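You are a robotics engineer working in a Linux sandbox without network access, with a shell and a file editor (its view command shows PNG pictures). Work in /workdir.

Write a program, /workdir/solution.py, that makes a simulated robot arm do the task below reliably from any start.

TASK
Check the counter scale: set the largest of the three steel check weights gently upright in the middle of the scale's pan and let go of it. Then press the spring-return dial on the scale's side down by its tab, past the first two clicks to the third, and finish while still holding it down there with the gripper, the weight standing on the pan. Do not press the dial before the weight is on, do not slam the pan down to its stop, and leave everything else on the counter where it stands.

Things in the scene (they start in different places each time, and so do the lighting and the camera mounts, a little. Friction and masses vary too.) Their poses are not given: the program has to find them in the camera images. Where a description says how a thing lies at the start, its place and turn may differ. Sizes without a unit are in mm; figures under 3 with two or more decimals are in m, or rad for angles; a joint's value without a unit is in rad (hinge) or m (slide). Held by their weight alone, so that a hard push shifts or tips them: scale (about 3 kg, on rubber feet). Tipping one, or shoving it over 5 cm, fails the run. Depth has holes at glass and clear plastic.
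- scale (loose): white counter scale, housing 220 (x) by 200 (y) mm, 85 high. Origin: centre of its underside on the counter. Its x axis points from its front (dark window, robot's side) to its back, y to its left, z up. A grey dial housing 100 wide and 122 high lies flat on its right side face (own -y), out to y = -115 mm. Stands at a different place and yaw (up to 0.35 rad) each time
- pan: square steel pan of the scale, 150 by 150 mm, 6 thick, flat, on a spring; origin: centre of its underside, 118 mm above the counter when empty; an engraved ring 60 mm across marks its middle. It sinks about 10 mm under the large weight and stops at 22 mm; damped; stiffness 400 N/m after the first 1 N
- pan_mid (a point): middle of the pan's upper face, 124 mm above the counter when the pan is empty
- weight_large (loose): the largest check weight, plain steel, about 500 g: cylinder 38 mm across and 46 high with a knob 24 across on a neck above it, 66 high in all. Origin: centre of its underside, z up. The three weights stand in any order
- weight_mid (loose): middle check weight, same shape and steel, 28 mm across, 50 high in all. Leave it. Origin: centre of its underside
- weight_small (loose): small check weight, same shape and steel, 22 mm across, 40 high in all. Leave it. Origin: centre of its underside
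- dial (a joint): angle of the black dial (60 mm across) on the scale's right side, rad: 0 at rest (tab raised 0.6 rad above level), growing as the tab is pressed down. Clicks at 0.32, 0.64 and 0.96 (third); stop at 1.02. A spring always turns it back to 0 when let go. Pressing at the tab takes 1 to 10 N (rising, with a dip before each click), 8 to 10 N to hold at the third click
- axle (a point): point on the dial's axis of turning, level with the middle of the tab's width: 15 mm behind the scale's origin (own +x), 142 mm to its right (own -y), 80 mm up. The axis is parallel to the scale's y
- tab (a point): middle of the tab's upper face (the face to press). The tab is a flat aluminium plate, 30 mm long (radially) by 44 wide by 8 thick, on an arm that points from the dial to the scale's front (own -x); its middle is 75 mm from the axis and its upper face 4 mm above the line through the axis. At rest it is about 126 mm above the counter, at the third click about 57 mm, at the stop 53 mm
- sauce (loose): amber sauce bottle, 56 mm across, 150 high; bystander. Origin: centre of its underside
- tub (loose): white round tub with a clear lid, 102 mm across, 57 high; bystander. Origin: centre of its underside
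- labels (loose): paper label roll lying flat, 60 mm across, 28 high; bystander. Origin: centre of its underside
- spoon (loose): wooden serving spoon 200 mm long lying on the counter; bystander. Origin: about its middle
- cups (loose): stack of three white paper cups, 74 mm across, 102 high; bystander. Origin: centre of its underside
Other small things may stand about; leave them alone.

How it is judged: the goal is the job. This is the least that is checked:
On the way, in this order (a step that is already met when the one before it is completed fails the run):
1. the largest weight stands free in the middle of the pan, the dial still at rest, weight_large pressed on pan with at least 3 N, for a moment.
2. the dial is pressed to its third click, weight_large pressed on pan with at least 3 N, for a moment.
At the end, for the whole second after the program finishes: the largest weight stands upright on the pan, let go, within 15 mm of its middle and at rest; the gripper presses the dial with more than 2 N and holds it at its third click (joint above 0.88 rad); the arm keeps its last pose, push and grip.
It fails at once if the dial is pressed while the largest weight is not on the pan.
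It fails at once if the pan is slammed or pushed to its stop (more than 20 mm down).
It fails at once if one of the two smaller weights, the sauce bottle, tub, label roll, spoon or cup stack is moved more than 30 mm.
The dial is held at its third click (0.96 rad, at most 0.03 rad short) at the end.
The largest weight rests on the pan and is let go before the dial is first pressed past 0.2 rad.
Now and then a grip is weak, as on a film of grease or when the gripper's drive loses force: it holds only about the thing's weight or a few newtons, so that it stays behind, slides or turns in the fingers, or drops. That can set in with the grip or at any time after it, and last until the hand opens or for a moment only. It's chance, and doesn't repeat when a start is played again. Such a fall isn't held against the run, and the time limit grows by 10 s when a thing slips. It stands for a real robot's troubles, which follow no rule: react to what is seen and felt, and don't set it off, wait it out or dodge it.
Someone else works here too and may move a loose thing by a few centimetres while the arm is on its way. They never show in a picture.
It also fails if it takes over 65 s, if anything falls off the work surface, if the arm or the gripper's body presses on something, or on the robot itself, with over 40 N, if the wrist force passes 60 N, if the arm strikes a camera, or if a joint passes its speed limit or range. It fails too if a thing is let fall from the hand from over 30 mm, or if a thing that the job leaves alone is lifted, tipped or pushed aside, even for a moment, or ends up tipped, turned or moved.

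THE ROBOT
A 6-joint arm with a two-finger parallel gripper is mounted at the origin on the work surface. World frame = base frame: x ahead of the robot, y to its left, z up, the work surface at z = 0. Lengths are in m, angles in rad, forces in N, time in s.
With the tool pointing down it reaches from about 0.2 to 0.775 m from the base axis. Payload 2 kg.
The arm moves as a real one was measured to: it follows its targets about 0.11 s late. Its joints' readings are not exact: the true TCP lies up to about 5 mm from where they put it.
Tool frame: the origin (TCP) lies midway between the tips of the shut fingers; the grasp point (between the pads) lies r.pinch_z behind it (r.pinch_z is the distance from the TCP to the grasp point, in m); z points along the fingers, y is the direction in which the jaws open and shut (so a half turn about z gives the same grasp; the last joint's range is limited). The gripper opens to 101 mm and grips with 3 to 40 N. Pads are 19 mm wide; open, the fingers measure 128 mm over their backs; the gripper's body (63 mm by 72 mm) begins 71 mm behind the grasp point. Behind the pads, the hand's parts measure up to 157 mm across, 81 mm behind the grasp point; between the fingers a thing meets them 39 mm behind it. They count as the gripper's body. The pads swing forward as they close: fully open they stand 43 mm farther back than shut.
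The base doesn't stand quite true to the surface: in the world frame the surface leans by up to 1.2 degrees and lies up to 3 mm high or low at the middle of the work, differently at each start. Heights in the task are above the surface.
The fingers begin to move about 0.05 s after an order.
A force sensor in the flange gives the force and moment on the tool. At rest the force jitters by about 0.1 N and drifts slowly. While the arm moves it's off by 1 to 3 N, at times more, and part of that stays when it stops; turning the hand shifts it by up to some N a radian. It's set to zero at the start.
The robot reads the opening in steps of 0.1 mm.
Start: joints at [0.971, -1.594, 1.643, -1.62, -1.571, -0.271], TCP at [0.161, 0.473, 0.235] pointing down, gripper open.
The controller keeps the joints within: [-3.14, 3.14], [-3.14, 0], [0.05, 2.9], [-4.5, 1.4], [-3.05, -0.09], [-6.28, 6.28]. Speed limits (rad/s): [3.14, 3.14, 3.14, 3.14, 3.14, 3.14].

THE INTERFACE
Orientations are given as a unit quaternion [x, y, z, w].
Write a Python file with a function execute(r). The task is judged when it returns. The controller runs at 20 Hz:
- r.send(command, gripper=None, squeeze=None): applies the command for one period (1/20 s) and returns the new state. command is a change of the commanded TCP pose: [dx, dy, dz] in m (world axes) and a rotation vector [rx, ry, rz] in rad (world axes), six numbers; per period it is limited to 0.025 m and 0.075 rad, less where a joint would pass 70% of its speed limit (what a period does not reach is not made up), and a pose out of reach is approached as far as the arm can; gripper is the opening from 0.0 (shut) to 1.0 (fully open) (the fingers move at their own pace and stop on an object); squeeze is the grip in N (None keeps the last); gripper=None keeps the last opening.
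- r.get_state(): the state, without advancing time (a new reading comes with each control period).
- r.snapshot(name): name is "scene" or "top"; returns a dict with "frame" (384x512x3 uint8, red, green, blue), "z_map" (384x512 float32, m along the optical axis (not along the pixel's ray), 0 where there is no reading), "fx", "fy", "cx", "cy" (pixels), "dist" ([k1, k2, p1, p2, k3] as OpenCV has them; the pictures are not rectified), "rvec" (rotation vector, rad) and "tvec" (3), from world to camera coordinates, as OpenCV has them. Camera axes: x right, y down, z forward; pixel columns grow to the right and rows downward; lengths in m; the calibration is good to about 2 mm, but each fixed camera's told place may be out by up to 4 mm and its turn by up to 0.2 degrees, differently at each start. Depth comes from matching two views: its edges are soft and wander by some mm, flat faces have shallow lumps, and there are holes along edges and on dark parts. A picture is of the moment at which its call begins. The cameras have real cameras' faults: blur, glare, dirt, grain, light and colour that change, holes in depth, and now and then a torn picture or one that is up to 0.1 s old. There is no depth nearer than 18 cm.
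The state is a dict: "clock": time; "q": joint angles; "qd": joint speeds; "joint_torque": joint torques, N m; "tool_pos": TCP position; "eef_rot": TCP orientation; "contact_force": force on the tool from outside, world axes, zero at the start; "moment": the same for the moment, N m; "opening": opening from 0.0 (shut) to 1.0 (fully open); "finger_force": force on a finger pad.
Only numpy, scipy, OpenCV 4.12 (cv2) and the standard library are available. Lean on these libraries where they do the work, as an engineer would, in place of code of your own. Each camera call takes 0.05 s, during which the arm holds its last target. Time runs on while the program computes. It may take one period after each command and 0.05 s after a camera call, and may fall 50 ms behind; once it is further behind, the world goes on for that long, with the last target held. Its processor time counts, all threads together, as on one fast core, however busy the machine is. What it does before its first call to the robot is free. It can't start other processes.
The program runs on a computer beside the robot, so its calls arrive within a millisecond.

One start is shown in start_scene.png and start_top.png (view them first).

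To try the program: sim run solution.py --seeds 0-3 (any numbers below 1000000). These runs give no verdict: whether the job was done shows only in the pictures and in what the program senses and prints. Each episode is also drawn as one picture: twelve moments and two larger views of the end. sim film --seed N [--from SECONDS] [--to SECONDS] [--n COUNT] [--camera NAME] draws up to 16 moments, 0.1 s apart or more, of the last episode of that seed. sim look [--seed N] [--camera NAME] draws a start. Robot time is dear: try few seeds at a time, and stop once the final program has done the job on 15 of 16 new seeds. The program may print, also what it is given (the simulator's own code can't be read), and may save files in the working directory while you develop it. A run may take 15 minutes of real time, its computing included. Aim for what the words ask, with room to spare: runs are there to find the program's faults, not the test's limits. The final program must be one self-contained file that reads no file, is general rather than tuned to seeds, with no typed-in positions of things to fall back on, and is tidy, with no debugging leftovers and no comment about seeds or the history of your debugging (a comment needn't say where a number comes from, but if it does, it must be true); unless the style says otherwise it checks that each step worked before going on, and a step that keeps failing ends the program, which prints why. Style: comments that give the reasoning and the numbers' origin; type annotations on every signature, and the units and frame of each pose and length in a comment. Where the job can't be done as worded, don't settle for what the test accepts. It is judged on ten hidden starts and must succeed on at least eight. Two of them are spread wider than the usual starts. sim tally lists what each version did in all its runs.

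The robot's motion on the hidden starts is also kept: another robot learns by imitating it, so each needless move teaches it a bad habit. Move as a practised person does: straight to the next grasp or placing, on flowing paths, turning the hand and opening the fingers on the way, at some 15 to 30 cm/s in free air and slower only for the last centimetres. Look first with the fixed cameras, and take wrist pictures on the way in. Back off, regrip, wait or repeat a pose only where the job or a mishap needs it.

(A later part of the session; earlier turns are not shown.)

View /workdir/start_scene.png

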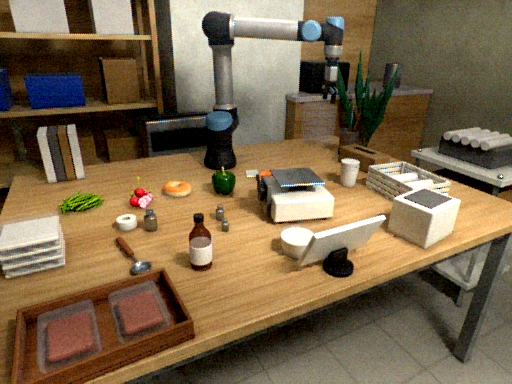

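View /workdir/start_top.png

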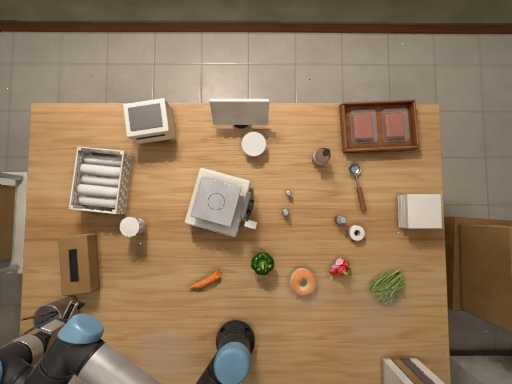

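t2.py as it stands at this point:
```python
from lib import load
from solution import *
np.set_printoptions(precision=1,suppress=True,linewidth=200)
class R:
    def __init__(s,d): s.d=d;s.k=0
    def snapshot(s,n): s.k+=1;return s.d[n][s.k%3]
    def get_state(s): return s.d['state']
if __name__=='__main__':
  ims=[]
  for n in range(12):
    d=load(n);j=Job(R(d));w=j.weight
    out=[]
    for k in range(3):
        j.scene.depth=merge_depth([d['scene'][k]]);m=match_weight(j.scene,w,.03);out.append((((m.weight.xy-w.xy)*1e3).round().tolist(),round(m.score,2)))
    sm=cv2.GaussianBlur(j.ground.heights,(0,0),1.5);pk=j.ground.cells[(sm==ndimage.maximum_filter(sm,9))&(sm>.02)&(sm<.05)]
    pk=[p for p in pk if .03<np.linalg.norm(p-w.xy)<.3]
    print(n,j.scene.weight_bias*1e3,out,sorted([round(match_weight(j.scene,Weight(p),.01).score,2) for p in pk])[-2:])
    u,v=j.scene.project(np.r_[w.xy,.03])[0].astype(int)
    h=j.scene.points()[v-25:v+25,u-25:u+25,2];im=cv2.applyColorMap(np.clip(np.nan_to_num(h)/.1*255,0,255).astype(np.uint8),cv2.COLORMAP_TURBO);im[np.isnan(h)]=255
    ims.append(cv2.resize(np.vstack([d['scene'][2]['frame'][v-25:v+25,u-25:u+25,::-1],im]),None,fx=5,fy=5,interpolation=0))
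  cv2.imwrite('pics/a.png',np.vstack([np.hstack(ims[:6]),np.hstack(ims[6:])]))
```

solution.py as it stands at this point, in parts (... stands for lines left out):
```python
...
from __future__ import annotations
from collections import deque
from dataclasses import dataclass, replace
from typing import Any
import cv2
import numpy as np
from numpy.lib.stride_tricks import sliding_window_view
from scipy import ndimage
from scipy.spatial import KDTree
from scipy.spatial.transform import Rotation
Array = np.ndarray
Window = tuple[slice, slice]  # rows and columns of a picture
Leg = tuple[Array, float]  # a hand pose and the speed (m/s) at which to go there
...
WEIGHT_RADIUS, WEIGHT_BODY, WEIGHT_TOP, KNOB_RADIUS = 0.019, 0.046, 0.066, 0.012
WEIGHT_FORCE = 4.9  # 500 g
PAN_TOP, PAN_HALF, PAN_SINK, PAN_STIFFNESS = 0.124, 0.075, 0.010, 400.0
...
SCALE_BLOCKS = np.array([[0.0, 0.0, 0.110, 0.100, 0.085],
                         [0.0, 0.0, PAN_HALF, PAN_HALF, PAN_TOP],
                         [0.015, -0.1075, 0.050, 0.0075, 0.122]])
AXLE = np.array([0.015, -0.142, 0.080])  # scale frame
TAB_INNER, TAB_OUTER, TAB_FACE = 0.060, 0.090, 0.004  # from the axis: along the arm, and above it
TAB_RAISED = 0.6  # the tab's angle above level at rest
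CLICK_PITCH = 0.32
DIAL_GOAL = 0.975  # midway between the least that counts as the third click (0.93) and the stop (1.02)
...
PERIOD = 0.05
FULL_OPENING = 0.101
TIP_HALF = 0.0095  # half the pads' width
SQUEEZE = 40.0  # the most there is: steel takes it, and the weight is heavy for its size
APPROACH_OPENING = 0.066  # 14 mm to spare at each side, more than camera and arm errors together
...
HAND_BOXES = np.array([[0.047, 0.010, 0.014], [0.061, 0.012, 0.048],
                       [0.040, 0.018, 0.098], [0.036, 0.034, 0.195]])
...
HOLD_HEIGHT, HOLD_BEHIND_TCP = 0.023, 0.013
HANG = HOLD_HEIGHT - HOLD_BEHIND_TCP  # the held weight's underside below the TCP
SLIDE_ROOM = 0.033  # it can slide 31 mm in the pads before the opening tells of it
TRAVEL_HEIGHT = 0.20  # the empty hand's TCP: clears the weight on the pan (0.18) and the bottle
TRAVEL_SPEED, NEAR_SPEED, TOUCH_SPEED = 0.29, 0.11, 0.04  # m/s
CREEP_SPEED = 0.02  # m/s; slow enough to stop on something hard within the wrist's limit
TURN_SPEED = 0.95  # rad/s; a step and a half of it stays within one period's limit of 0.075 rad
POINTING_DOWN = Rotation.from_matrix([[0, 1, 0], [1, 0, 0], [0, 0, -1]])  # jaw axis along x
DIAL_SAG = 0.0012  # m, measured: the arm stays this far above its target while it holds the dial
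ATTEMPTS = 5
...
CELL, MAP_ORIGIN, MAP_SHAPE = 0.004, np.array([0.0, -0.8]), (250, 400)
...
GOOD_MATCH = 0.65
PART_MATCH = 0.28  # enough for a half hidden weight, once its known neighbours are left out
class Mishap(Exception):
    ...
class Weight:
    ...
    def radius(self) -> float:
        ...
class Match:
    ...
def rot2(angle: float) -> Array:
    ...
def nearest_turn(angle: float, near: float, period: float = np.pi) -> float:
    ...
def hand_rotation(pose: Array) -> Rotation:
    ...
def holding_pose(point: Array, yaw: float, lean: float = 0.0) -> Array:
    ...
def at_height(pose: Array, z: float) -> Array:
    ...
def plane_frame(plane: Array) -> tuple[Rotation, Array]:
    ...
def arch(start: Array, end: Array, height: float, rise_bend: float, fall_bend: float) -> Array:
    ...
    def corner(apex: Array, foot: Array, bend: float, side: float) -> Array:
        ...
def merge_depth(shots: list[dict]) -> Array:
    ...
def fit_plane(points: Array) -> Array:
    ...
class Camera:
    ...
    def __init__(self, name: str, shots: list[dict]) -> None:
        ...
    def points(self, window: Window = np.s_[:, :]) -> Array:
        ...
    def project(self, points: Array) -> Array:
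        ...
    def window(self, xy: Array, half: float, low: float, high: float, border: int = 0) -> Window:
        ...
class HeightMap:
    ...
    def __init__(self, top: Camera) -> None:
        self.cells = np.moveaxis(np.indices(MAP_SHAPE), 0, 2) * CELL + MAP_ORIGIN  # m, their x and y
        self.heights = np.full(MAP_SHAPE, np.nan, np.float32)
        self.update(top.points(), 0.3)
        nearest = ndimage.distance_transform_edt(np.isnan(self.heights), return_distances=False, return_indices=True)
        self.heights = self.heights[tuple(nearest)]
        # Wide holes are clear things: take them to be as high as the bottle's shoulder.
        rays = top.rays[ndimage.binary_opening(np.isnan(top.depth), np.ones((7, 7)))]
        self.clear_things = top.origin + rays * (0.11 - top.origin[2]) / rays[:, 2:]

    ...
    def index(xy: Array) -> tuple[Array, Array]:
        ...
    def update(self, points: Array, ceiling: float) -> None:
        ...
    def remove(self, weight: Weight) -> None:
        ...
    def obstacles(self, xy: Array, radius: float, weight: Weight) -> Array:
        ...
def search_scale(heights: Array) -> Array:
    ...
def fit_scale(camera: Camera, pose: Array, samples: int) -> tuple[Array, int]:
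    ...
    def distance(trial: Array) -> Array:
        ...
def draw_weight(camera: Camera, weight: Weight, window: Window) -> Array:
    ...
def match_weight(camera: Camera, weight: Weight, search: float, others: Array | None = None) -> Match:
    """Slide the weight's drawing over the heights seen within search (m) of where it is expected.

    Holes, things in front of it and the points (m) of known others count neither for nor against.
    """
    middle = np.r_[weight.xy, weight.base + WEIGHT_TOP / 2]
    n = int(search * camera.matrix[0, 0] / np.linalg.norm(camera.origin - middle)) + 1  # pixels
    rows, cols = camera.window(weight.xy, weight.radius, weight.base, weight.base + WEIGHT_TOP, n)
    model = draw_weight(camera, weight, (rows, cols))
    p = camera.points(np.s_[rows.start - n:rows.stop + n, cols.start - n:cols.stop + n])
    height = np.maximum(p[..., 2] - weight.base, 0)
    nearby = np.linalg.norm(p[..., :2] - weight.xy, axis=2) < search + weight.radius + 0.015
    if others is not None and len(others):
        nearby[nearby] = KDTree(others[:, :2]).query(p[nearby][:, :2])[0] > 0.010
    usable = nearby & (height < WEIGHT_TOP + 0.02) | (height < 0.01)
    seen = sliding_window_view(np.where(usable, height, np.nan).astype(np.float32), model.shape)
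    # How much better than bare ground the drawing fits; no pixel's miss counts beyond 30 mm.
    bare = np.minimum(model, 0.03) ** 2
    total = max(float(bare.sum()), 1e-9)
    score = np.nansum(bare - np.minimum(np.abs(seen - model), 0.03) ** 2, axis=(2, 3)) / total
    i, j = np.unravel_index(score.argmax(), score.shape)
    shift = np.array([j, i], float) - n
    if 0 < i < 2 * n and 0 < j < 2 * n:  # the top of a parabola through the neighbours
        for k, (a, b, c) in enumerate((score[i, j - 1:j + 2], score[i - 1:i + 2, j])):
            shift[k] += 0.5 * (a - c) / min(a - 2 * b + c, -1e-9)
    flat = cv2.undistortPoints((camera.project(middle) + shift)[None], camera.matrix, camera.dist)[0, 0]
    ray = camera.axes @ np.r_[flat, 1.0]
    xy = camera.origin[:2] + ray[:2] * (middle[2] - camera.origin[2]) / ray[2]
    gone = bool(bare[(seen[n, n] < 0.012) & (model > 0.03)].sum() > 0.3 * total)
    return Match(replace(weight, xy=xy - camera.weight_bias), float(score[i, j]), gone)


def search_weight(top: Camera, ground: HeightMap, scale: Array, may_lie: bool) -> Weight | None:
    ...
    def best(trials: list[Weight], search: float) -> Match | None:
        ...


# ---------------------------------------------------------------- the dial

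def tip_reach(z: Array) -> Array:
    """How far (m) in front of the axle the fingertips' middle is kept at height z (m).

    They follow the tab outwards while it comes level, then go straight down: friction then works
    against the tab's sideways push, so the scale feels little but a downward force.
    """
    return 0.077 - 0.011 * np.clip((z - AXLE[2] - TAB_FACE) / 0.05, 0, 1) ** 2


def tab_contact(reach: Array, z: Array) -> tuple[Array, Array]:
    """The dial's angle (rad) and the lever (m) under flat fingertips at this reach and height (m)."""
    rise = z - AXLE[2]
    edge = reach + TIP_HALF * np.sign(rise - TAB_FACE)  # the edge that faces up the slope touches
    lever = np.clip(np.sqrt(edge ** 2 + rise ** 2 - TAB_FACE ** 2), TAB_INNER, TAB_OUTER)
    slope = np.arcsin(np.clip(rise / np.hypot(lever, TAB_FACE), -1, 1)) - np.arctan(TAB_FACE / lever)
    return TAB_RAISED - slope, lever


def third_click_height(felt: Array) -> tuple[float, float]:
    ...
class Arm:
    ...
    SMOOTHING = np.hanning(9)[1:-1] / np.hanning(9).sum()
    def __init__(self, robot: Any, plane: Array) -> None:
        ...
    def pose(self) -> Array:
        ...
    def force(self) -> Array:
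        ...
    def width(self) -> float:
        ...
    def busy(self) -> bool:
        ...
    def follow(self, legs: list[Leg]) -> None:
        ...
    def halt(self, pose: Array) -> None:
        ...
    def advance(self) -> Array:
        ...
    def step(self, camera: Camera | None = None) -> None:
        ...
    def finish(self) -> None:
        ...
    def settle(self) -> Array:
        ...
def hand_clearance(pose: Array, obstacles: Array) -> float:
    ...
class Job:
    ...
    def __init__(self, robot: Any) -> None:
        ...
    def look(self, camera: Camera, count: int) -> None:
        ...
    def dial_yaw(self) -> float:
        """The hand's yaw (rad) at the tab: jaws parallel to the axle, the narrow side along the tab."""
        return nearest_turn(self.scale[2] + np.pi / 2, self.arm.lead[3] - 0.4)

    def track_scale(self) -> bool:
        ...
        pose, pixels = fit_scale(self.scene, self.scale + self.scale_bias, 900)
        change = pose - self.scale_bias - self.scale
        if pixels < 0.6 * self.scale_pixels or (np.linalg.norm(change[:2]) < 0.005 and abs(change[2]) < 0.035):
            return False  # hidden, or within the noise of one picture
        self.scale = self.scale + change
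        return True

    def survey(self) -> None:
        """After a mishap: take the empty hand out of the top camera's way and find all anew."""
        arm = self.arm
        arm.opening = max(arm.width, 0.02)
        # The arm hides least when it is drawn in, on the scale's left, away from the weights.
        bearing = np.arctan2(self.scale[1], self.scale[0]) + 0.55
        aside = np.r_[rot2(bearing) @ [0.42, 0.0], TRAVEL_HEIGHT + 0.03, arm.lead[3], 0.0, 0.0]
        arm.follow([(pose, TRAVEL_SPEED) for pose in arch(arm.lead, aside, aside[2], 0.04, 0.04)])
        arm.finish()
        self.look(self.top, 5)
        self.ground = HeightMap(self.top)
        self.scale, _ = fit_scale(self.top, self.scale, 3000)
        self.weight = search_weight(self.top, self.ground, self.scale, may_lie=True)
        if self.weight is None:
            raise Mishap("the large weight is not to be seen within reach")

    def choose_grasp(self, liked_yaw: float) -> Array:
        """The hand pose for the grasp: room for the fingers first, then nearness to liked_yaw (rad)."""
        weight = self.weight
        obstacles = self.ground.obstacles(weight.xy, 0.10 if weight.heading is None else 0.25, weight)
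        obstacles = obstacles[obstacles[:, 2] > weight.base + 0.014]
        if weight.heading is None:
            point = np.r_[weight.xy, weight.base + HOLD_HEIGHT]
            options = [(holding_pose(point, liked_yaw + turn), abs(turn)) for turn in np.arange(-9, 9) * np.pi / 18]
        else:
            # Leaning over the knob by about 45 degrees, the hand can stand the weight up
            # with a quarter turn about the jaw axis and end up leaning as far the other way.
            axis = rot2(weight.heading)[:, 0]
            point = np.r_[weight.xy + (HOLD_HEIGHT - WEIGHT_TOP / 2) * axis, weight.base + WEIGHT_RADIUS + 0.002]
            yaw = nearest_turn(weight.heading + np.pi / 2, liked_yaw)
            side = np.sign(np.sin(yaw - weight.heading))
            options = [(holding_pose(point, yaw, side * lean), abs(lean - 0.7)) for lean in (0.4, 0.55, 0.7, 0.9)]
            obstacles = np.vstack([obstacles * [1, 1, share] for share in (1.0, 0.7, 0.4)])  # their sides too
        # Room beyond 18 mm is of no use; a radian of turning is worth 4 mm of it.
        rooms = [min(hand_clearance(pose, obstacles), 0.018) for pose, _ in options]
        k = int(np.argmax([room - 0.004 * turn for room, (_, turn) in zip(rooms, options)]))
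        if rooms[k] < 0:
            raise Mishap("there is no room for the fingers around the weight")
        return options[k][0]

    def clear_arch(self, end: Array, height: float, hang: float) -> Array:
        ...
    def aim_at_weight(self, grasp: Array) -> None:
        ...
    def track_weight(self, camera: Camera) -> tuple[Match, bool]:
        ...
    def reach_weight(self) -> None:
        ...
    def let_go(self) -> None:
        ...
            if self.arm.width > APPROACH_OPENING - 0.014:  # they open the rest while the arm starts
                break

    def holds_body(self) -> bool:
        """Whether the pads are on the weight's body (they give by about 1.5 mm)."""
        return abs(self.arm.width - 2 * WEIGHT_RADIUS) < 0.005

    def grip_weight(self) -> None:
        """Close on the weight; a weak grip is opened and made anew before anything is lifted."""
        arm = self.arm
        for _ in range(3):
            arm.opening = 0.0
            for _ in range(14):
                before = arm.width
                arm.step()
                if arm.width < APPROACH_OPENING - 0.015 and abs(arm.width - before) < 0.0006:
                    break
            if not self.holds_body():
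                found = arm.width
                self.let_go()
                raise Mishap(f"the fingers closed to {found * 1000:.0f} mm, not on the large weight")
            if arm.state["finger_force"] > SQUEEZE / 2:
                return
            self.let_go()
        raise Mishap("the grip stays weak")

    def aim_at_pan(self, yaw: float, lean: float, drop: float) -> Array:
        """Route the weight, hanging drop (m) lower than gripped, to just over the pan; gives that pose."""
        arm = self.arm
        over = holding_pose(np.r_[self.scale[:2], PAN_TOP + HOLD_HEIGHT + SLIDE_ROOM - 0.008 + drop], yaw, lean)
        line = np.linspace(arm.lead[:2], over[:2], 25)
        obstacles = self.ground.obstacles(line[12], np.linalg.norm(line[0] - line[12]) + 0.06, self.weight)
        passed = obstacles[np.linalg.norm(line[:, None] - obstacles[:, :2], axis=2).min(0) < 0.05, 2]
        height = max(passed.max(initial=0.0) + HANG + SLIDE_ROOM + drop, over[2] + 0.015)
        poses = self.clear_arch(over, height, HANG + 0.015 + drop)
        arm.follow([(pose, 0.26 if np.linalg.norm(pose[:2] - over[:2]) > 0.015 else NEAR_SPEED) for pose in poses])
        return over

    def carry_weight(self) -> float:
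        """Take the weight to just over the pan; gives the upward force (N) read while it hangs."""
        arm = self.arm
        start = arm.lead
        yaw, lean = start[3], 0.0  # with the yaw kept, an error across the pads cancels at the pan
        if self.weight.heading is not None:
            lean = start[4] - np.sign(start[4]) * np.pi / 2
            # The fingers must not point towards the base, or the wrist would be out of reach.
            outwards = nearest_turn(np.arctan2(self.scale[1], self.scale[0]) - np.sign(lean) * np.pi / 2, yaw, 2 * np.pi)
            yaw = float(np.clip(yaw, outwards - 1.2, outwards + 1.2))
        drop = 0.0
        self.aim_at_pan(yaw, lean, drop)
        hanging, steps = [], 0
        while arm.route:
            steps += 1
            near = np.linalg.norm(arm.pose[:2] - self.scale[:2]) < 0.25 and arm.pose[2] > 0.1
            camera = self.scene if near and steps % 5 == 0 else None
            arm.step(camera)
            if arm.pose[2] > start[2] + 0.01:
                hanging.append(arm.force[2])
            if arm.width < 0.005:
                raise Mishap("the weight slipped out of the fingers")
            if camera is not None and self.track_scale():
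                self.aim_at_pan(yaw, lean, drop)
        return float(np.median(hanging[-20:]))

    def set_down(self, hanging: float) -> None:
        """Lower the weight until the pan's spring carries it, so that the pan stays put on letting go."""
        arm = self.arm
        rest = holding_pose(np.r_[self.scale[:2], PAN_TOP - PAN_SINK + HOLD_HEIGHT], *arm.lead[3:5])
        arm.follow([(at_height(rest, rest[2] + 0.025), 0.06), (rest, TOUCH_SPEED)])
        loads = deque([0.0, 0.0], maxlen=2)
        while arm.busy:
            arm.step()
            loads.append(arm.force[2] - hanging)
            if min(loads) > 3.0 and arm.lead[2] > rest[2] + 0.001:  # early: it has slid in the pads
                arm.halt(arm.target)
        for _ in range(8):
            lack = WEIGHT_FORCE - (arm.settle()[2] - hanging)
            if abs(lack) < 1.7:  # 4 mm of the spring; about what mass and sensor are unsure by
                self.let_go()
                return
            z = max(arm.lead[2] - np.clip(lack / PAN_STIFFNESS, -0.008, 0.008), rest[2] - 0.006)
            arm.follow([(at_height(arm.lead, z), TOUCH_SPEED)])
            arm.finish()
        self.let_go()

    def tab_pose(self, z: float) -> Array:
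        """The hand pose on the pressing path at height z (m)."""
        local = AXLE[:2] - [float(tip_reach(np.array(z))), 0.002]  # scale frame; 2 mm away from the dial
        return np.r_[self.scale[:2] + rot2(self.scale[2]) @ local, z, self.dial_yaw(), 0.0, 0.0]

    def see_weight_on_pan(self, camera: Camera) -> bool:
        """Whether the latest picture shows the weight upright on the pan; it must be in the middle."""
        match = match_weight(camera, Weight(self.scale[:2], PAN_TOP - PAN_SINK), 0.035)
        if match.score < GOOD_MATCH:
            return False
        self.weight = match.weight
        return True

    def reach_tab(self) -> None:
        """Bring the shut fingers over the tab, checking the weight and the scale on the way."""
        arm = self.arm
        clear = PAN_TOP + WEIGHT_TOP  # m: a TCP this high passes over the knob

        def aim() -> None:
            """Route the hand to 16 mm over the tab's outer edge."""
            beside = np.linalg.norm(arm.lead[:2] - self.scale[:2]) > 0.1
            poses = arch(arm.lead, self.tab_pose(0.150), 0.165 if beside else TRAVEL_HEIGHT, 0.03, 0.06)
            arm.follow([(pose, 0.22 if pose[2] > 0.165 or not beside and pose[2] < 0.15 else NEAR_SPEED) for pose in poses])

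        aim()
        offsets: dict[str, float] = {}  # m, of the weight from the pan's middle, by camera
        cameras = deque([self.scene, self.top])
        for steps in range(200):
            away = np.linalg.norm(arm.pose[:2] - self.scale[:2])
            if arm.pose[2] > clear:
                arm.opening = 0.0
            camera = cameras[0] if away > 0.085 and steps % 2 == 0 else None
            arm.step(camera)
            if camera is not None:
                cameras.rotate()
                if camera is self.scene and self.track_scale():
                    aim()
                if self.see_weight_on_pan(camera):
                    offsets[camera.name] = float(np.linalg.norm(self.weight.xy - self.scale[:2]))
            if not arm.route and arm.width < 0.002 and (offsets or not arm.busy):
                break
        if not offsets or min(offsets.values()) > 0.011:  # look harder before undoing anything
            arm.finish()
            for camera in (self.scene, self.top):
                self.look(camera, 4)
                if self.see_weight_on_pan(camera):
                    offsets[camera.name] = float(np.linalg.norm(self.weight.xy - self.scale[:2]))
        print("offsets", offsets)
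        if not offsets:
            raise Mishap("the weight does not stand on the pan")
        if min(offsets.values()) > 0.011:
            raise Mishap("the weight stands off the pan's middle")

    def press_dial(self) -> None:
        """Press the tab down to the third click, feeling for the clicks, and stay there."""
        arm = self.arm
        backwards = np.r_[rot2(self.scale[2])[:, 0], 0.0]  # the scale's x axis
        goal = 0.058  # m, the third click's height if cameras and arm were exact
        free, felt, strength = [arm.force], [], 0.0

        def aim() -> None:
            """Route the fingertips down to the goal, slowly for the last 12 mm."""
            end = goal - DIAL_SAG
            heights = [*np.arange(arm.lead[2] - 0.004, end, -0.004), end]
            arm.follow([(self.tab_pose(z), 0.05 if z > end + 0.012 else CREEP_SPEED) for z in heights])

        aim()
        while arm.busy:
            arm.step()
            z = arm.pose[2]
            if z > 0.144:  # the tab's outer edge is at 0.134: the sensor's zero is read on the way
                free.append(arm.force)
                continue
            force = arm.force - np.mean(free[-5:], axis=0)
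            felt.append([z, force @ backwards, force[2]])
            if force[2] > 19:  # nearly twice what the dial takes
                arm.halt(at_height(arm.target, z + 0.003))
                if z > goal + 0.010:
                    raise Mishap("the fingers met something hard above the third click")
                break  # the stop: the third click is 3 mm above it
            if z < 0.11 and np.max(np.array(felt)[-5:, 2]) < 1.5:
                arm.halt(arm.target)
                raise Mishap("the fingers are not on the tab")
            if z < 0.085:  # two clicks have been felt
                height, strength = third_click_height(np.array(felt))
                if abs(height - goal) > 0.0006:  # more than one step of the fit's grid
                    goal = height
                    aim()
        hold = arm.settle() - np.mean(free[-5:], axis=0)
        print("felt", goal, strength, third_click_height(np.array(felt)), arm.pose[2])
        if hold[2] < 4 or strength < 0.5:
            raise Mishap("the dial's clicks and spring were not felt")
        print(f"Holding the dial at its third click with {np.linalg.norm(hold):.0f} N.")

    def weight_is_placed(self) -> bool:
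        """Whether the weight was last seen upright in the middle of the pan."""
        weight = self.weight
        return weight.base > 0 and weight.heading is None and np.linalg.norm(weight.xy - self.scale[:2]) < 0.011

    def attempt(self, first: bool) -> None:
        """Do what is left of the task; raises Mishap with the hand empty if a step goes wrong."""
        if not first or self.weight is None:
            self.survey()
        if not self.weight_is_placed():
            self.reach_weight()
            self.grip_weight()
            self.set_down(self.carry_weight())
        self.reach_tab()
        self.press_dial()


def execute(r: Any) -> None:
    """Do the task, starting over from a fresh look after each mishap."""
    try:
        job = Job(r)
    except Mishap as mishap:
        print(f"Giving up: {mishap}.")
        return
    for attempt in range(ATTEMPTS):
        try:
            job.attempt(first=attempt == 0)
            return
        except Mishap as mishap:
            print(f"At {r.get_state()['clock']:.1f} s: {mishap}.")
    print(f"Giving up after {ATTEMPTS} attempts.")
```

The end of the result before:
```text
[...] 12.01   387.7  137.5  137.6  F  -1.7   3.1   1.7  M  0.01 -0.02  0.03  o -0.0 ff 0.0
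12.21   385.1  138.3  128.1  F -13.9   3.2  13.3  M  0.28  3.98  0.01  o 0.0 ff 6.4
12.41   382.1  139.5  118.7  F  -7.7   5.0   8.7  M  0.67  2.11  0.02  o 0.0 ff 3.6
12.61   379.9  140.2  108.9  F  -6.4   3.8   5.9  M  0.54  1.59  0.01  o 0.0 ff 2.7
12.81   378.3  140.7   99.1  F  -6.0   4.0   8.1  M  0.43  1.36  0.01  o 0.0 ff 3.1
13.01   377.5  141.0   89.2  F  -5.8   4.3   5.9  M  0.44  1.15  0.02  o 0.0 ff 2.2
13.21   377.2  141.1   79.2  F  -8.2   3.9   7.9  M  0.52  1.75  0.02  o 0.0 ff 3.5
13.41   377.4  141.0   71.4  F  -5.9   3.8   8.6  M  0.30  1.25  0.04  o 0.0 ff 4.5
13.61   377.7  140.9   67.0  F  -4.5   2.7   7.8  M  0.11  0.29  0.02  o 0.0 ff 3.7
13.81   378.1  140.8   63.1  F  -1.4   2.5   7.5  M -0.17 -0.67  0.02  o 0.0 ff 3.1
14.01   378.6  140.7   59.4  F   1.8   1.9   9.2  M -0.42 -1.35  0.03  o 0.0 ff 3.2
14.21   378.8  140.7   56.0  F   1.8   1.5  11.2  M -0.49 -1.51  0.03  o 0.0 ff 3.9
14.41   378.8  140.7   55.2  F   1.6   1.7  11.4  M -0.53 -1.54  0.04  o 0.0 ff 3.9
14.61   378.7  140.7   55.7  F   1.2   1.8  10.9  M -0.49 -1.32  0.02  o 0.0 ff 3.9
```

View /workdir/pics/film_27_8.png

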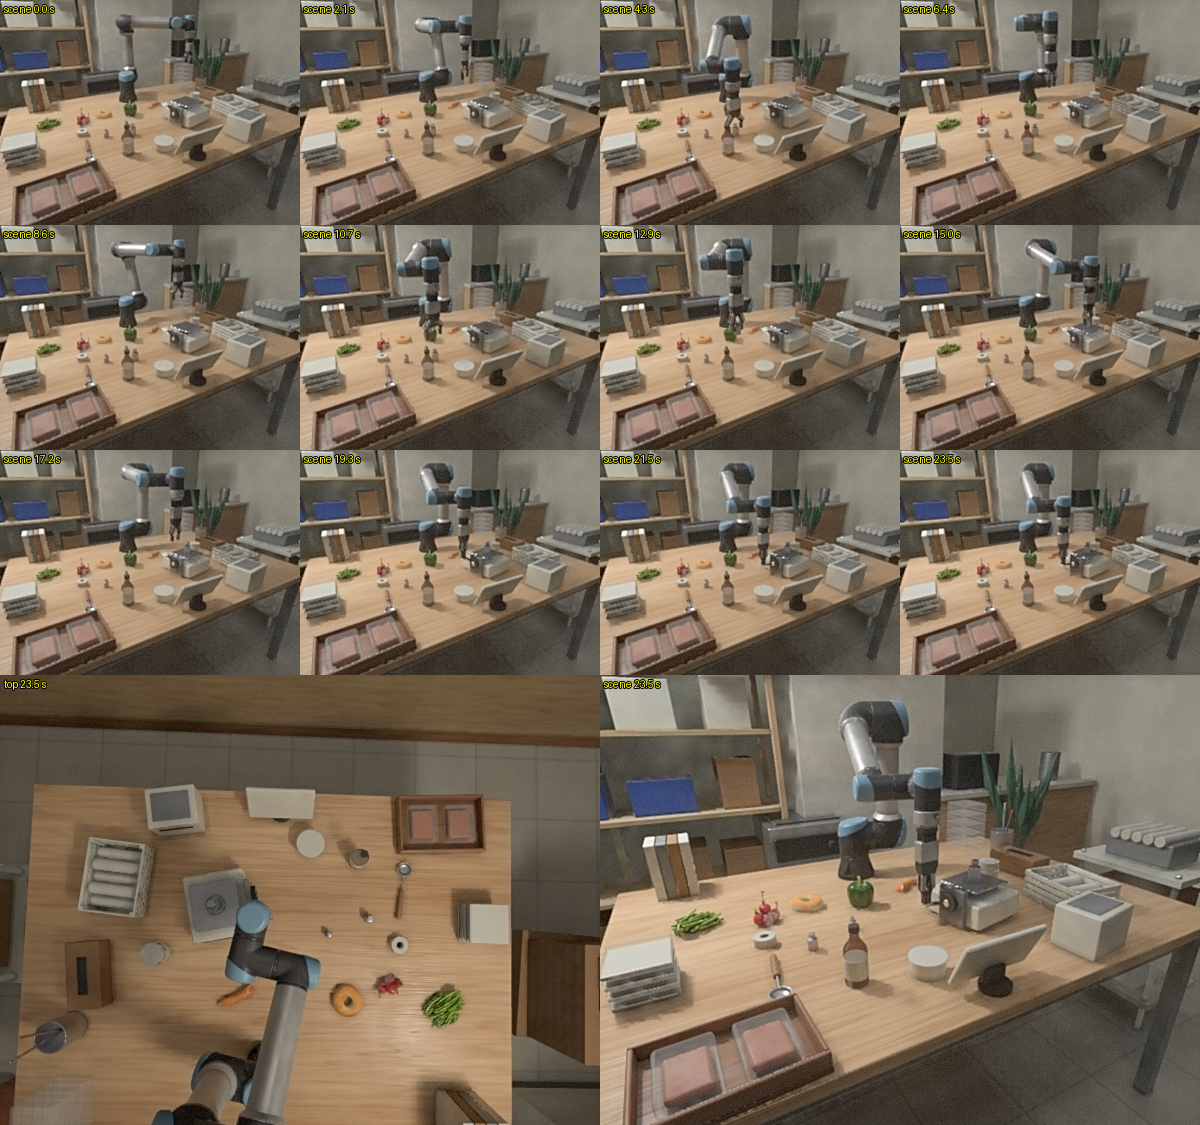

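```bash
cd /workdir; cat > t3.py <<'E'
import pickle,glob
from solution import *
np.set_printoptions(precision=1,suppress=True,linewidth=200)
class R:
    def __init__(s,sh,st): s.sh=list(sh);s.st=st
    def snapshot(s,n): return s.sh.pop(0)[2]
    def get_state(s): return s.st
def rd(f):
    log,shots,note=pickle.load(open(f,'rb'))
    for _,_,x in shots: x['z_map']=x['z_map'].astype(np.float32)*1e-4
    return log,shots,note
if __name__=='__main__':
 for f in glob.glob('logs/*'):
    log,shots,note=rd(f);j=Job(R(shots,shots[0][1]));sc=note['scale']
    j.top.depth=merge_depth([x[2] for x in shots[-6:-3]]);t=match_weight(j.top,Weight(sc[:2],.114),.03).weight.xy
    o=[]
    for x in shots[-3:]:
        c=j.scene;c.depth=merge_depth([x[2]]);p=c.points(c.window(sc[:2],.06,.11,.125)).reshape(-1,3);r=np.linalg.norm(p[:,:2]-sc[:2],axis=1)
        b=np.median(p[(r>.03)&(r<.06)&(abs(p[:,2]-.116)<.016),2])
        o+=[(match_weight(c,Weight(sc[:2],.114),.03).weight.xy-t)*1e3,round(b*1e3,1),(match_weight(c,Weight(sc[:2],b),.03).weight.xy-t)*1e3,'|']
    print(f,*o)
E
python3 t3.py
```

```text
logs/4852_-565.pkl [ 6.9 -3.3] 113.7 [ 6.6 -3.2] | [ 5.9 -3.3] 114.7 [ 5.9 -3.6] | [ 6.7 -3.9] 114.0 [ 6.7 -3.9] |
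logs/4788_-768.pkl [ 3.7 -3.7] 114.5 [ 4.3 -4.2] | [ 2.9 -3.7] 113.9 [ 2.9 -3.7] | [ 6.2 -6.4] 113.3 [ 4.2 -4.9] |
logs/5100_-796.pkl [ 3.6 -3.1] 113.6 [ 3.5 -3.1] | [ 5.3 -4.6] 113.9 [ 5.3 -4.6] | [ 2.5 -4. ] 114.0 [ 2.5 -4. ] |
logs/5140_-939.pkl [  4.3 -10.2] 115.4 [  5.5 -11.2] | [  4.7 -11.4] 116.2 [  6.  -12.5] | [  4.7 -11.2] 115.5 [  5.6 -11.8] |
logs/5054_-636.pkl [ 6.1 -5.6] 115.1 [ 8.6 -7.5] | [ 8.  -6.3] 114.7 [ 9.4 -7.2] | [10.5 -9.1] 115.8 [ 13.3 -11.5] |
logs/4828_-632.pkl [ 3.9 -3.9] 113.8 [ 4. -4.] | [ 5.  -4.3] 114.3 [ 5.1 -4.6] | [ 4.5 -3. ] 114.1 [ 4.5 -3. ] |
logs/4793_-857.pkl [ 10.2 -10.2] 114.6 [ 11.2 -11.3] | [ 12.1 -12.2] 114.6 [ 12.7 -12.9] | [ 8.7 -9.9] 113.6 [ 5.5 -7.5] |
logs/4742_-823.pkl [ 4.5 -3.5] 113.2 [ 4.5 -3.5] | [ 6.5 -5.4] 114.2 [ 7.3 -5.8] | [ 7.4 -5.3] 112.5 [ 7.4 -5.3] |
```

```bash
cd /workdir; python3 - <<'E'
s=open('solution.py').read()
def rep(a,b):
    global s
    assert s.count(a)==1,(s.count(a),a)
    s=s.replace(a,b)
rep("""    gone = bool(""","""    if camera.name == "scene" and weight.heading is None:
        # From the side an outline tells distance poorly: take that from the depth of the body's front.
        away = ray[:2] / np.linalg.norm(ray[:2])
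        far, aside = (p[..., :2] - xy) @ away, (p[..., :2] - xy) @ [-away[1], away[0]]
        front = (np.abs(aside) < 0.011) & (np.abs(far + WEIGHT_RADIUS) < 0.025) & (height > 0.01) & (height < 0.04)
        if front.sum() > 10:
            xy = xy + away * np.median(far[front] + np.sqrt(WEIGHT_RADIUS ** 2 - aside[front] ** 2))
    gone = bool(""")
open('solution.py','w').write(s)
E
python3 t3.py; python3 t2.py
```

```text
logs/4852_-565.pkl [0.3 0.9] 113.7 [0.1 0.9] | [-1.6  1.4] 114.7 [-1.7  1.2] | [-0.3  0.4] 114.0 [-0.2  0.4] |
logs/4788_-768.pkl [-4.6  3.4] 114.5 [-4.7  3.4] | [-3.9  2.2] 113.9 [-3.9  2.2] | [-5.9  3.8] 113.3 [-5.8  3.6] |
logs/5100_-796.pkl [1.2 0.2] 113.6 [1.2 0.1] | [0.3 0.8] 113.9 [0.3 0.8] | [ 1.3 -1.8] 114.0 [ 1.3 -1.8] |
logs/5140_-939.pkl [-0.9 -4.5] 115.4 [-0.9 -4.5] | [ 0.2 -6.3] 116.2 [ 0.3 -6.4] | [-1.1 -5.1] 115.5 [-1.1 -5. ] |
logs/5054_-636.pkl [0.6 0.1] 115.1 [0.7 0.1] | [ 4.4 -2.1] 114.7 [ 4.6 -2.1] | [ 1.5 -0.6] 115.8 [ 1.4 -0.7] |
logs/4828_-632.pkl [-2.8  2.1] 113.8 [-2.7  2. ] | [-1.4  1.4] 114.3 [-1.5  1.3] | [-2.   2.9] 114.1 [-2.   2.9] |
logs/4793_-857.pkl [-2.1 -0.8] 114.6 [-2.  -1.1] | [-2.2 -1.1] 114.6 [-1.8 -1.5] | [-5.   0.8] 113.6 [-5.4  0.8] |
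logs/4742_-823.pkl [0.8 0.5] 113.2 [0.8 0.5] | [-1.4  1.9] 114.2 [-1.2  2. ] | [-0.4  2. ] 112.5 [-0.2  1.7] |
0 [2.  3.2] [([-1.0, 1.0], 0.81), ([0.0, -0.0], 0.84), ([1.0, -0.0], 0.83)] [0.3, 0.44]
1 [2.5 2.3] [([-0.0, -0.0], 0.85), ([-0.0, 0.0], 0.9), ([1.0, -1.0], 0.85)] [0.37, 0.4]
2 [0. 0.] [([-1.0, 3.0], 0.35), ([-0.0, 4.0], 0.42), ([-0.0, 3.0], 0.4)] [0.42, 0.47]
3 [ 2.9 -0.5] [([0.0, 0.0], 0.89), ([1.0, -0.0], 0.9), ([-2.0, -1.0], 0.87)] [0.28, 0.31]
4 [ 1.2 -0.1] [([0.0, 1.0], 0.86), ([0.0, -0.0], 0.84), ([0.0, -0.0], 0.9)] [0.35, 0.5]
5 [ 2.7 -1.7] [([0.0, -0.0], 0.86), ([0.0, -0.0], 0.85), ([0.0, 1.0], 0.76)] [0.34, 0.43]
6 [0.5 4.6] [([1.0, 1.0], 0.83), ([0.0, -0.0], 0.85), ([-1.0, 1.0], 0.83)] [0.36, 0.41]
7 [-2.   1.9] [([-1.0, -0.0], 0.87), ([-2.0, 0.0], 0.82), ([2.0, -0.0], 0.79)] [0.31, 0.31]
8 [0.1 0.4] [([-1.0, 1.0], 0.48), ([-2.0, 1.0], 0.72), ([2.0, -0.0], 0.73)] [0.46, 0.5]
9 [0.8 0.1] [([-0.0, -0.0], 0.88), ([1.0, -1.0], 0.89), ([0.0, 0.0], 0.85)] [0.18, 0.28]
10 [0.6 3.2] [([-1.0, 1.0], 0.55), ([1.0, 1.0], 0.84), ([1.0, -1.0], 0.86)] [0.25, 0.4]
11 [0.1 3.1] [([-1.0, -1.0], 0.85), ([-1.0, 1.0], 0.81), ([0.0, 0.0], 0.85)] [0.38, 0.43]
```

```bash
cd /workdir; python3 - <<'E'
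s=open('solution.py').read()
def rep(a,b):
    global s
    assert s.count(a)==1,(s.count(a),a)
    s=s.replace(a,b)
def between(a,b,new):
    global s
    i=s.index(a);j=s.index(b,i);s=s[:i]+new+s[j:]
between("    They follow the tab outwards","\n\ndef tab_contact",'''    They land on the tab's face and move outwards a little faster than it does while it comes level:
    on its outer edge, or lagging behind, friction would push along the arm and jam the dial.  Then
    they go straight down, so that friction works against the tab's sideways push on the scale.
    """
    return 0.077 - 0.024 * np.clip((z - AXLE[2] - TAB_FACE) / 0.048, 0, 1) ** 2
''')
rep("self.update(top.points(), 0.3)","self.update(top.points(), TRAVEL_HEIGHT + 0.01)")
rep("(height < WEIGHT_TOP + 0.02)","(height < WEIGHT_TOP + 0.012)")
rep("self.arm.lead[3] - 0.4)","self.arm.lead[3])")
rep("        if rooms[k] < 0:","        if rooms[k] < -0.003:  # soft edges make things seem about this much wider")
between("    def survey(","        # The arm hides least",'''    def glance(self) -> bool:
        """After a mishap at the weight: rise, open, and see from there whether it still stands."""
        arm = self.arm
        if self.weight is None or self.weight.heading is not None or np.linalg.norm(arm.lead[:2] - self.weight.xy) > 0.05:
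            return False
        arm.opening = APPROACH_OPENING
        arm.follow([(at_height(arm.lead, max(arm.lead[2], self.weight.base + WEIGHT_TOP + 0.03)), 0.2)])
        arm.finish()
        for camera in (self.scene, self.top):
            self.look(camera, 2)
            if self.track_weight(camera)[0].score > GOOD_MATCH:
                return True
        return False

    def survey(self) -> None:
        """Take the empty hand out of the top camera's way and find everything anew."""
        arm = self.arm
''')
between("    def carry_weight","    def tab_pose",'''    def carry_weight(self) -> float:
        """Take the weight to just over the pan; gives the upward force (N) read while it hangs."""
        arm = self.arm
        start = arm.lead
        if self.weight.heading is None:
            # With the yaw kept, an error across the pads cancels at the pan.  So turn only by
            # what the short hop from there to the tab will have no time for.
            lean, yaw = 0.0, float(np.clip(start[3], self.dial_yaw() - 0.65, self.dial_yaw() + 0.65))
        else:
            # The fingers must not point towards the base, or the wrist would be out of reach.
            lean = start[4] - np.sign(start[4]) * np.pi / 2
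            outwards = np.arctan2(self.scale[1], self.scale[0]) - np.sign(lean) * np.pi / 2
            outwards = nearest_turn(outwards, start[3], 2 * np.pi)
            yaw = float(np.clip(start[3], outwards - 1.2, outwards + 1.2))
        drop = 0.0
        self.aim_at_pan(yaw, lean, drop)
        hanging: deque[float] = deque(maxlen=20)
        steps = 0
        while arm.route:
            steps += 1
            near = np.linalg.norm(arm.pose[:2] - self.scale[:2]) < 0.25 and arm.pose[2] > 0.1
            camera = self.scene if near and steps % 5 == 0 else None
            arm.step(camera)
            hanging.append(arm.force[2])
            if arm.width < 0.005 or (not drop and not self.holds_body()):
                # It has slid off the pads: stop, and see whether they catch it by the knob.
                arm.follow([])
                self.close_fingers()
                if arm.width < 0.005:
                    raise Mishap("the weight slipped out of the fingers")
                drop = 0.025  # with SLIDE_ROOM, as low as it can hang by its knob
                self.aim_at_pan(yaw, lean, drop)
            elif camera is not None and self.track_scale():
                self.aim_at_pan(yaw, lean, drop)
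        return float(np.median(hanging))

    def set_down(self, hanging: float) -> None:
        """Lower the weight until the pan's spring carries it, so that the pan stays put on letting go.

        hanging is the upward force (N) read while the hand alone carries it.
        """
        arm = self.arm
        rest = holding_pose(np.r_[self.scale[:2], PAN_TOP - PAN_SINK + HOLD_HEIGHT], *arm.lead[3:5])
        arm.follow([(at_height(rest, rest[2] + 0.025), 0.055), (rest, TOUCH_SPEED)])
        loads = deque([0.0, 0.0], maxlen=2)
        while arm.busy:
            arm.step()
            loads.append(arm.force[2] - hanging)
            if min(loads) > 3.0:  # by feel, as it may have slid in the pads; the arm's lag adds the rest
                arm.halt(arm.target)
        for _ in range(8):
            lack = WEIGHT_FORCE - (arm.settle()[2] - hanging)
            if abs(lack) < 2.2:  # N, about what its mass and the sensor's drift leave in doubt
                self.let_go()
                return
            # Never so low that an unslid weight would take the pan near its stop.
            z = max(arm.lead[2] - np.clip(lack / PAN_STIFFNESS, -0.008, 0.008), rest[2] - 0.005)
            arm.follow([(at_height(arm.lead, z), TOUCH_SPEED)])
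            arm.finish()
        self.let_go()
        raise Mishap("the pan was not felt to take the weight")

''')
between("    def grip_weight","            if not self.holds_body():",'''    def close_fingers(self) -> None:
        """Close the fingers until they stand still, shut or on something."""
        arm = self.arm
        arm.opening = 0.0
        for count in range(16):
            before = arm.width
            arm.step()
            if count > 2 and abs(arm.width - before) < 0.0006:  # they take a moment to start
                break

    def grip_weight(self) -> None:
        """Close on the weight; a weak grip is opened and made anew before anything is lifted."""
        arm = self.arm
        for _ in range(3):
            self.close_fingers()
''')
rep("drop: float) -> Array:\n        \"\"\"Route the weight, hanging drop (m) lower than gripped, to just over the pan; gives that pose.","drop: float) -> None:\n        \"\"\"Route the weight, hanging drop (m) lower than gripped, to just over the pan at this yaw and lean (rad).")
rep("        return over\n","")
between("    def see_weight_on_pan","    def press_dial",'''    def reach_tab(self) -> None:
        """Bring the shut fingers over the tab, checking the weight and the scale on the way."""
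        arm = self.arm
        seen = {"top": self.weight} if self.weight_is_placed() else {}  # the weight on the pan, by camera

        def aim() -> None:
            """Route the hand, over the knob if it is still near it, to 16 mm above the tab's outer edge."""
            end = self.tab_pose(0.150)
            height = 0.165 if np.linalg.norm(arm.lead[:2] - end[:2]) < 0.05 else TRAVEL_HEIGHT
            poses = arch(arm.lead, end, height, 0.03, 0.06)
            arm.follow([(pose, 0.24) for pose in poses[:-5]] + [(pose, NEAR_SPEED) for pose in poses[-5:]])

        def check(camera: Camera) -> None:
            """Note where the camera's latest picture shows the weight upright on the pan, if it does."""
            match = match_weight(camera, Weight(self.scale[:2], PAN_TOP - PAN_SINK), 0.035)
            if match.score > GOOD_MATCH:
                seen[camera.name] = match.weight
            self.weight = seen.get("top", seen.get("scene"))  # the top camera is the surer judge

        aim()
        cameras = deque([self.scene, self.top])
        steps = 0
        while arm.route or (arm.busy and not (seen and arm.width < 0.002)):
            steps += 1
            if arm.pose[2] > PAN_TOP + WEIGHT_TOP:  # the fingers are above the knob
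                arm.opening = 0.0
            clear_view = np.linalg.norm(arm.pose[:2] - self.scale[:2]) > 0.075
            camera = cameras[0] if clear_view and steps % 2 == 0 else None
            arm.step(camera)
            if camera is not None:
                cameras.rotate()
                if camera is self.scene and self.track_scale():
                    aim()
                check(camera)
        if not self.weight_is_placed():  # look harder before undoing anything
            arm.finish()
            for camera in cameras:
                self.look(camera, 4)
                check(camera)
        print("offsets", {k: ((w.xy - self.scale[:2]) * 1e3).round() for k, w in seen.items()})
        if not self.weight_is_placed():
            raise Mishap("the weight does not stand in the middle of the pan")

''')
rep("if force[2] > 19:  # nearly twice what the dial takes","if force[2] > 24:  # about twice what the dial and friction take")
between("    def weight_is_placed","def execute",'''    def weight_is_placed(self) -> bool:
        """Whether the weight was last seen upright on the pan, well within 15 mm of its middle."""
        weight = self.weight
        return (weight is not None and weight.base > 0 and weight.heading is None
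                and np.linalg.norm(weight.xy - self.scale[:2]) < 0.011)

    def attempt(self, count: int) -> None:
        """Do what is left of the task after count failed attempts; a Mishap leaves the hand empty."""
        # A glance may be what misled the last attempt, so it is trusted only every other time.
        if self.weight is None or (count > 0 and not (count % 2 and self.glance())):
            self.survey()
        if not self.weight_is_placed():
            self.reach_weight()
            self.grip_weight()
            self.set_down(self.carry_weight())
        self.reach_tab()
        self.press_dial()


''')
rep("job.attempt(first=attempt == 0)","job.attempt(attempt)")
open('solution.py','w').write(s)
E
rm logs/*; cat solution.py wrap.py > dev.py; sim run dev.py --seeds 8; sim run dev.py --seeds 11-17
```

```text
seed 8: ran (14.87 s, 0.12 s of it while the program computed)
  peaks (forces smoothed over 0.04 s; joint_speed as a share of its limit): {'wrist_N': 20.35, 'joint_speed': 0.25}; upsets: ['weight_large was moved 16 mm at 3.3 s']
  printed:
       track 3.33 scene [10. 12.] 0.86 False True [-19.  33. 168.]
    offsets {'scene': array([ 1., -1.])}
    felt 0.059803138187261455 1.645102057949431 (0.059803138187261455, 1.645102057949431) 0.05998570506108971
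    Holding the dial at its third click with 13 N.
      final top weight [-1.3 -0.7] 0.93 scale shift [ 0.2 -0.5  5. ]
      final scene weight [-0.9 -0.1] 0.84 scale shift [-0.3 -0.7 -1.6]
      PROBE z0 60.0 stop is 3.3 mm lower
    log 5054_-636 end 12.175
seed 8 drawn, picture: /workdir/pics/film_28_8.png
1 run
seed 11: ran (17.17 s, 0.12 s of it while the program computed)
  peaks (forces smoothed over 0.04 s; joint_speed as a share of its limit): {'wrist_N': 17.15, 'joint_speed': 0.49}
  printed:
    offsets {'scene': array([-8.,  1.]), 'top': array([-6., -0.])}
    felt 0.054941561251259215 1.628656318404025 (0.054941561251259215, 1.628656318404025) 0.05477716464419854
    Holding the dial at its third click with 12 N.
      final top weight [-6.6 -0.1] 0.97 scale shift [-0.5 -0.3  0.9]
      final scene weight [-6.7 -0.6] 0.82 scale shift [ 0.   0.8 -4.2]
      PROBE z0 54.8 stop is 3.2 mm lower
    log 4793_-857 end 14.525
seed 12: ran (14.82 s, 0.17 s of it while the program computed)
  peaks (forces smoothed over 0.04 s; joint_speed as a share of its limit): {'wrist_N': 17.65, 'joint_speed': 0.26}
  printed:
    offsets {'scene': array([1., 5.])}
    felt 0.05872863782166107 1.1956714099065455 (0.05872863782166107, 1.1956714099065455) 0.05879501440299002
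    Holding the dial at its third click with 12 N.
      final top weight [0.3 0.9] 0.94 scale shift [-1.1 -0.6 -5.6]
      final scene weight [1.4 3.8] 0.84 scale shift [ 0.   1.2 -3.8]
      PROBE z0 58.8 stop is 3.3 mm lower
    log 4951_-641 end 12.125
seed 13: ran (15.8 s, 0.1 s of it while the program computed)
  peaks (forces smoothed over 0.04 s; joint_speed as a share of its limit): {'wrist_N': 19.91, 'joint_speed': 0.39}; upsets: ['weight_large was moved 32 mm at 2.4 s']
  printed:
       track 2.60 scene [-16. -28.] 0.82 True True [-60. 113. 204.]
    offsets {'scene': array([ 1., -0.])}
    felt 0.05551614979381338 1.4440010521058793 (0.05551614979381338, 1.4440010521058793) 0.05591331569763099
    Holding the dial at its third click with 14 N.
      final top weight [ 1.8 -0.2] 0.87 scale shift [-0.4 -0.7  7.9]
      final scene weight [-0.2 -0.7] 0.8 scale shift [-0.5  0.2 -4.6]
      PROBE z0 55.9 stop is 3.3 mm lower
    log 5090_-798 end 13.1
seed 14: ran (15.51 s, 0.11 s of it while the program computed)
  peaks (forces smoothed over 0.04 s; joint_speed as a share of its limit): {'wrist_N': 18.46, 'joint_speed': 0.24}
  printed:
    offsets {'scene': array([-0., -2.])}
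    felt 0.055441561251259215 1.2451914113797786 (0.055941561251259216, 1.2451914113797786) 0.05586172775242564
    Holding the dial at its third click with 13 N.
      final top weight [-0.5  1.7] 0.9 scale shift [ 1.2 -0.  18.5]
      final scene weight [-0.2 -1.9] 0.83 scale shift [  2.4 -12.8 -25.6]
      PROBE z0 55.9 stop is 3.3 mm lower
    log 5040_-799 end 12.8083
seed 15: ran (17.1 s, 0.1 s of it while the program computed)
  peaks (forces smoothed over 0.04 s; joint_speed as a share of its limit): {'wrist_N': 20.2, 'joint_speed': 0.35}
  printed:
    offsets {'scene': array([ 3., -2.]), 'top': array([ 2., -1.])}
    felt 0.054228637821661076 1.5272229416408003 (0.054728637821661076, 1.5272229416408003) 0.05425868572941541
    Holding the dial at its third click with 12 N.
      final top weight [ 2.8 -1.9] 0.93 scale shift [ 0.4 -0.1 11.9]
      final scene weight [ 3.7 -3.1] 0.81 scale shift [ 0.1  1.5 -0.3]
      PROBE z0 54.3 stop is 2.9 mm lower
    log 4796_-703 end 14.5
seed 16: ran (16.17 s, 0.17 s of it while the program computed)
  peaks (forces smoothed over 0.04 s; joint_speed as a share of its limit): {'wrist_N': 19.0, 'joint_speed': 0.36}; upsets: ['weight_large was moved 20 mm at 3.1 s']
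  printed:
       track 3.27 scene [18. -2.] 0.84 False True [-39. 110. 203.]
    offsets {'scene': array([-3.,  1.])}
    felt 0.05651614979381338 1.3774659389345005 (0.05651614979381338, 1.3774659389345005) 0.056745760002184634
    Holding the dial at its third click with 16 N.
      final top weight [ 3.4 -3.3] 0.95 scale shift [-1.4 -1.3  1.5]
      final scene weight [-0.7 -1. ] 0.84 scale shift [ 0.   1.5 -8.7]
      PROBE z0 56.7 stop is 2.8 mm lower
    log 4879_-962 end 13.575
seed 17: ran (15.57 s, 0.12 s of it while the program computed)
  peaks (forces smoothed over 0.04 s; joint_speed as a share of its limit): {'wrist_N': 17.27, 'joint_speed': 0.34}
  printed:
    offsets {'scene': array([-1.,  2.])}
    felt 0.055441561251259215 1.6046794294411253 (0.055941561251259216, 1.6046794294411253) 0.05561104746716941
    Holding the dial at its third click with 13 N.
      final top weight [1.2 0. ] 0.93 scale shift [-0.1  0.4 -1.5]
      final scene weight [-1.8  1.7] 0.77 scale shift [-0.3  0.3  3.5]
      PROBE z0 55.6 stop is 2.1 mm lower
    log 5138_-642 end 13.125
seed 11 drawn, picture: /workdir/pics/film_35_11.png
seed 12 drawn, picture: /workdir/pics/film_35_12.png
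seed 13 drawn, picture: /workdir/pics/film_35_13.png
seed 14 drawn, picture: /workdir/pics/film_35_14.png
seed 15 drawn, picture: /workdir/pics/film_35_15.png
seed 16 drawn, picture: /workdir/pics/film_35_16.png
seed 17 drawn, picture: /workdir/pics/film_35_17.png
7 run
```

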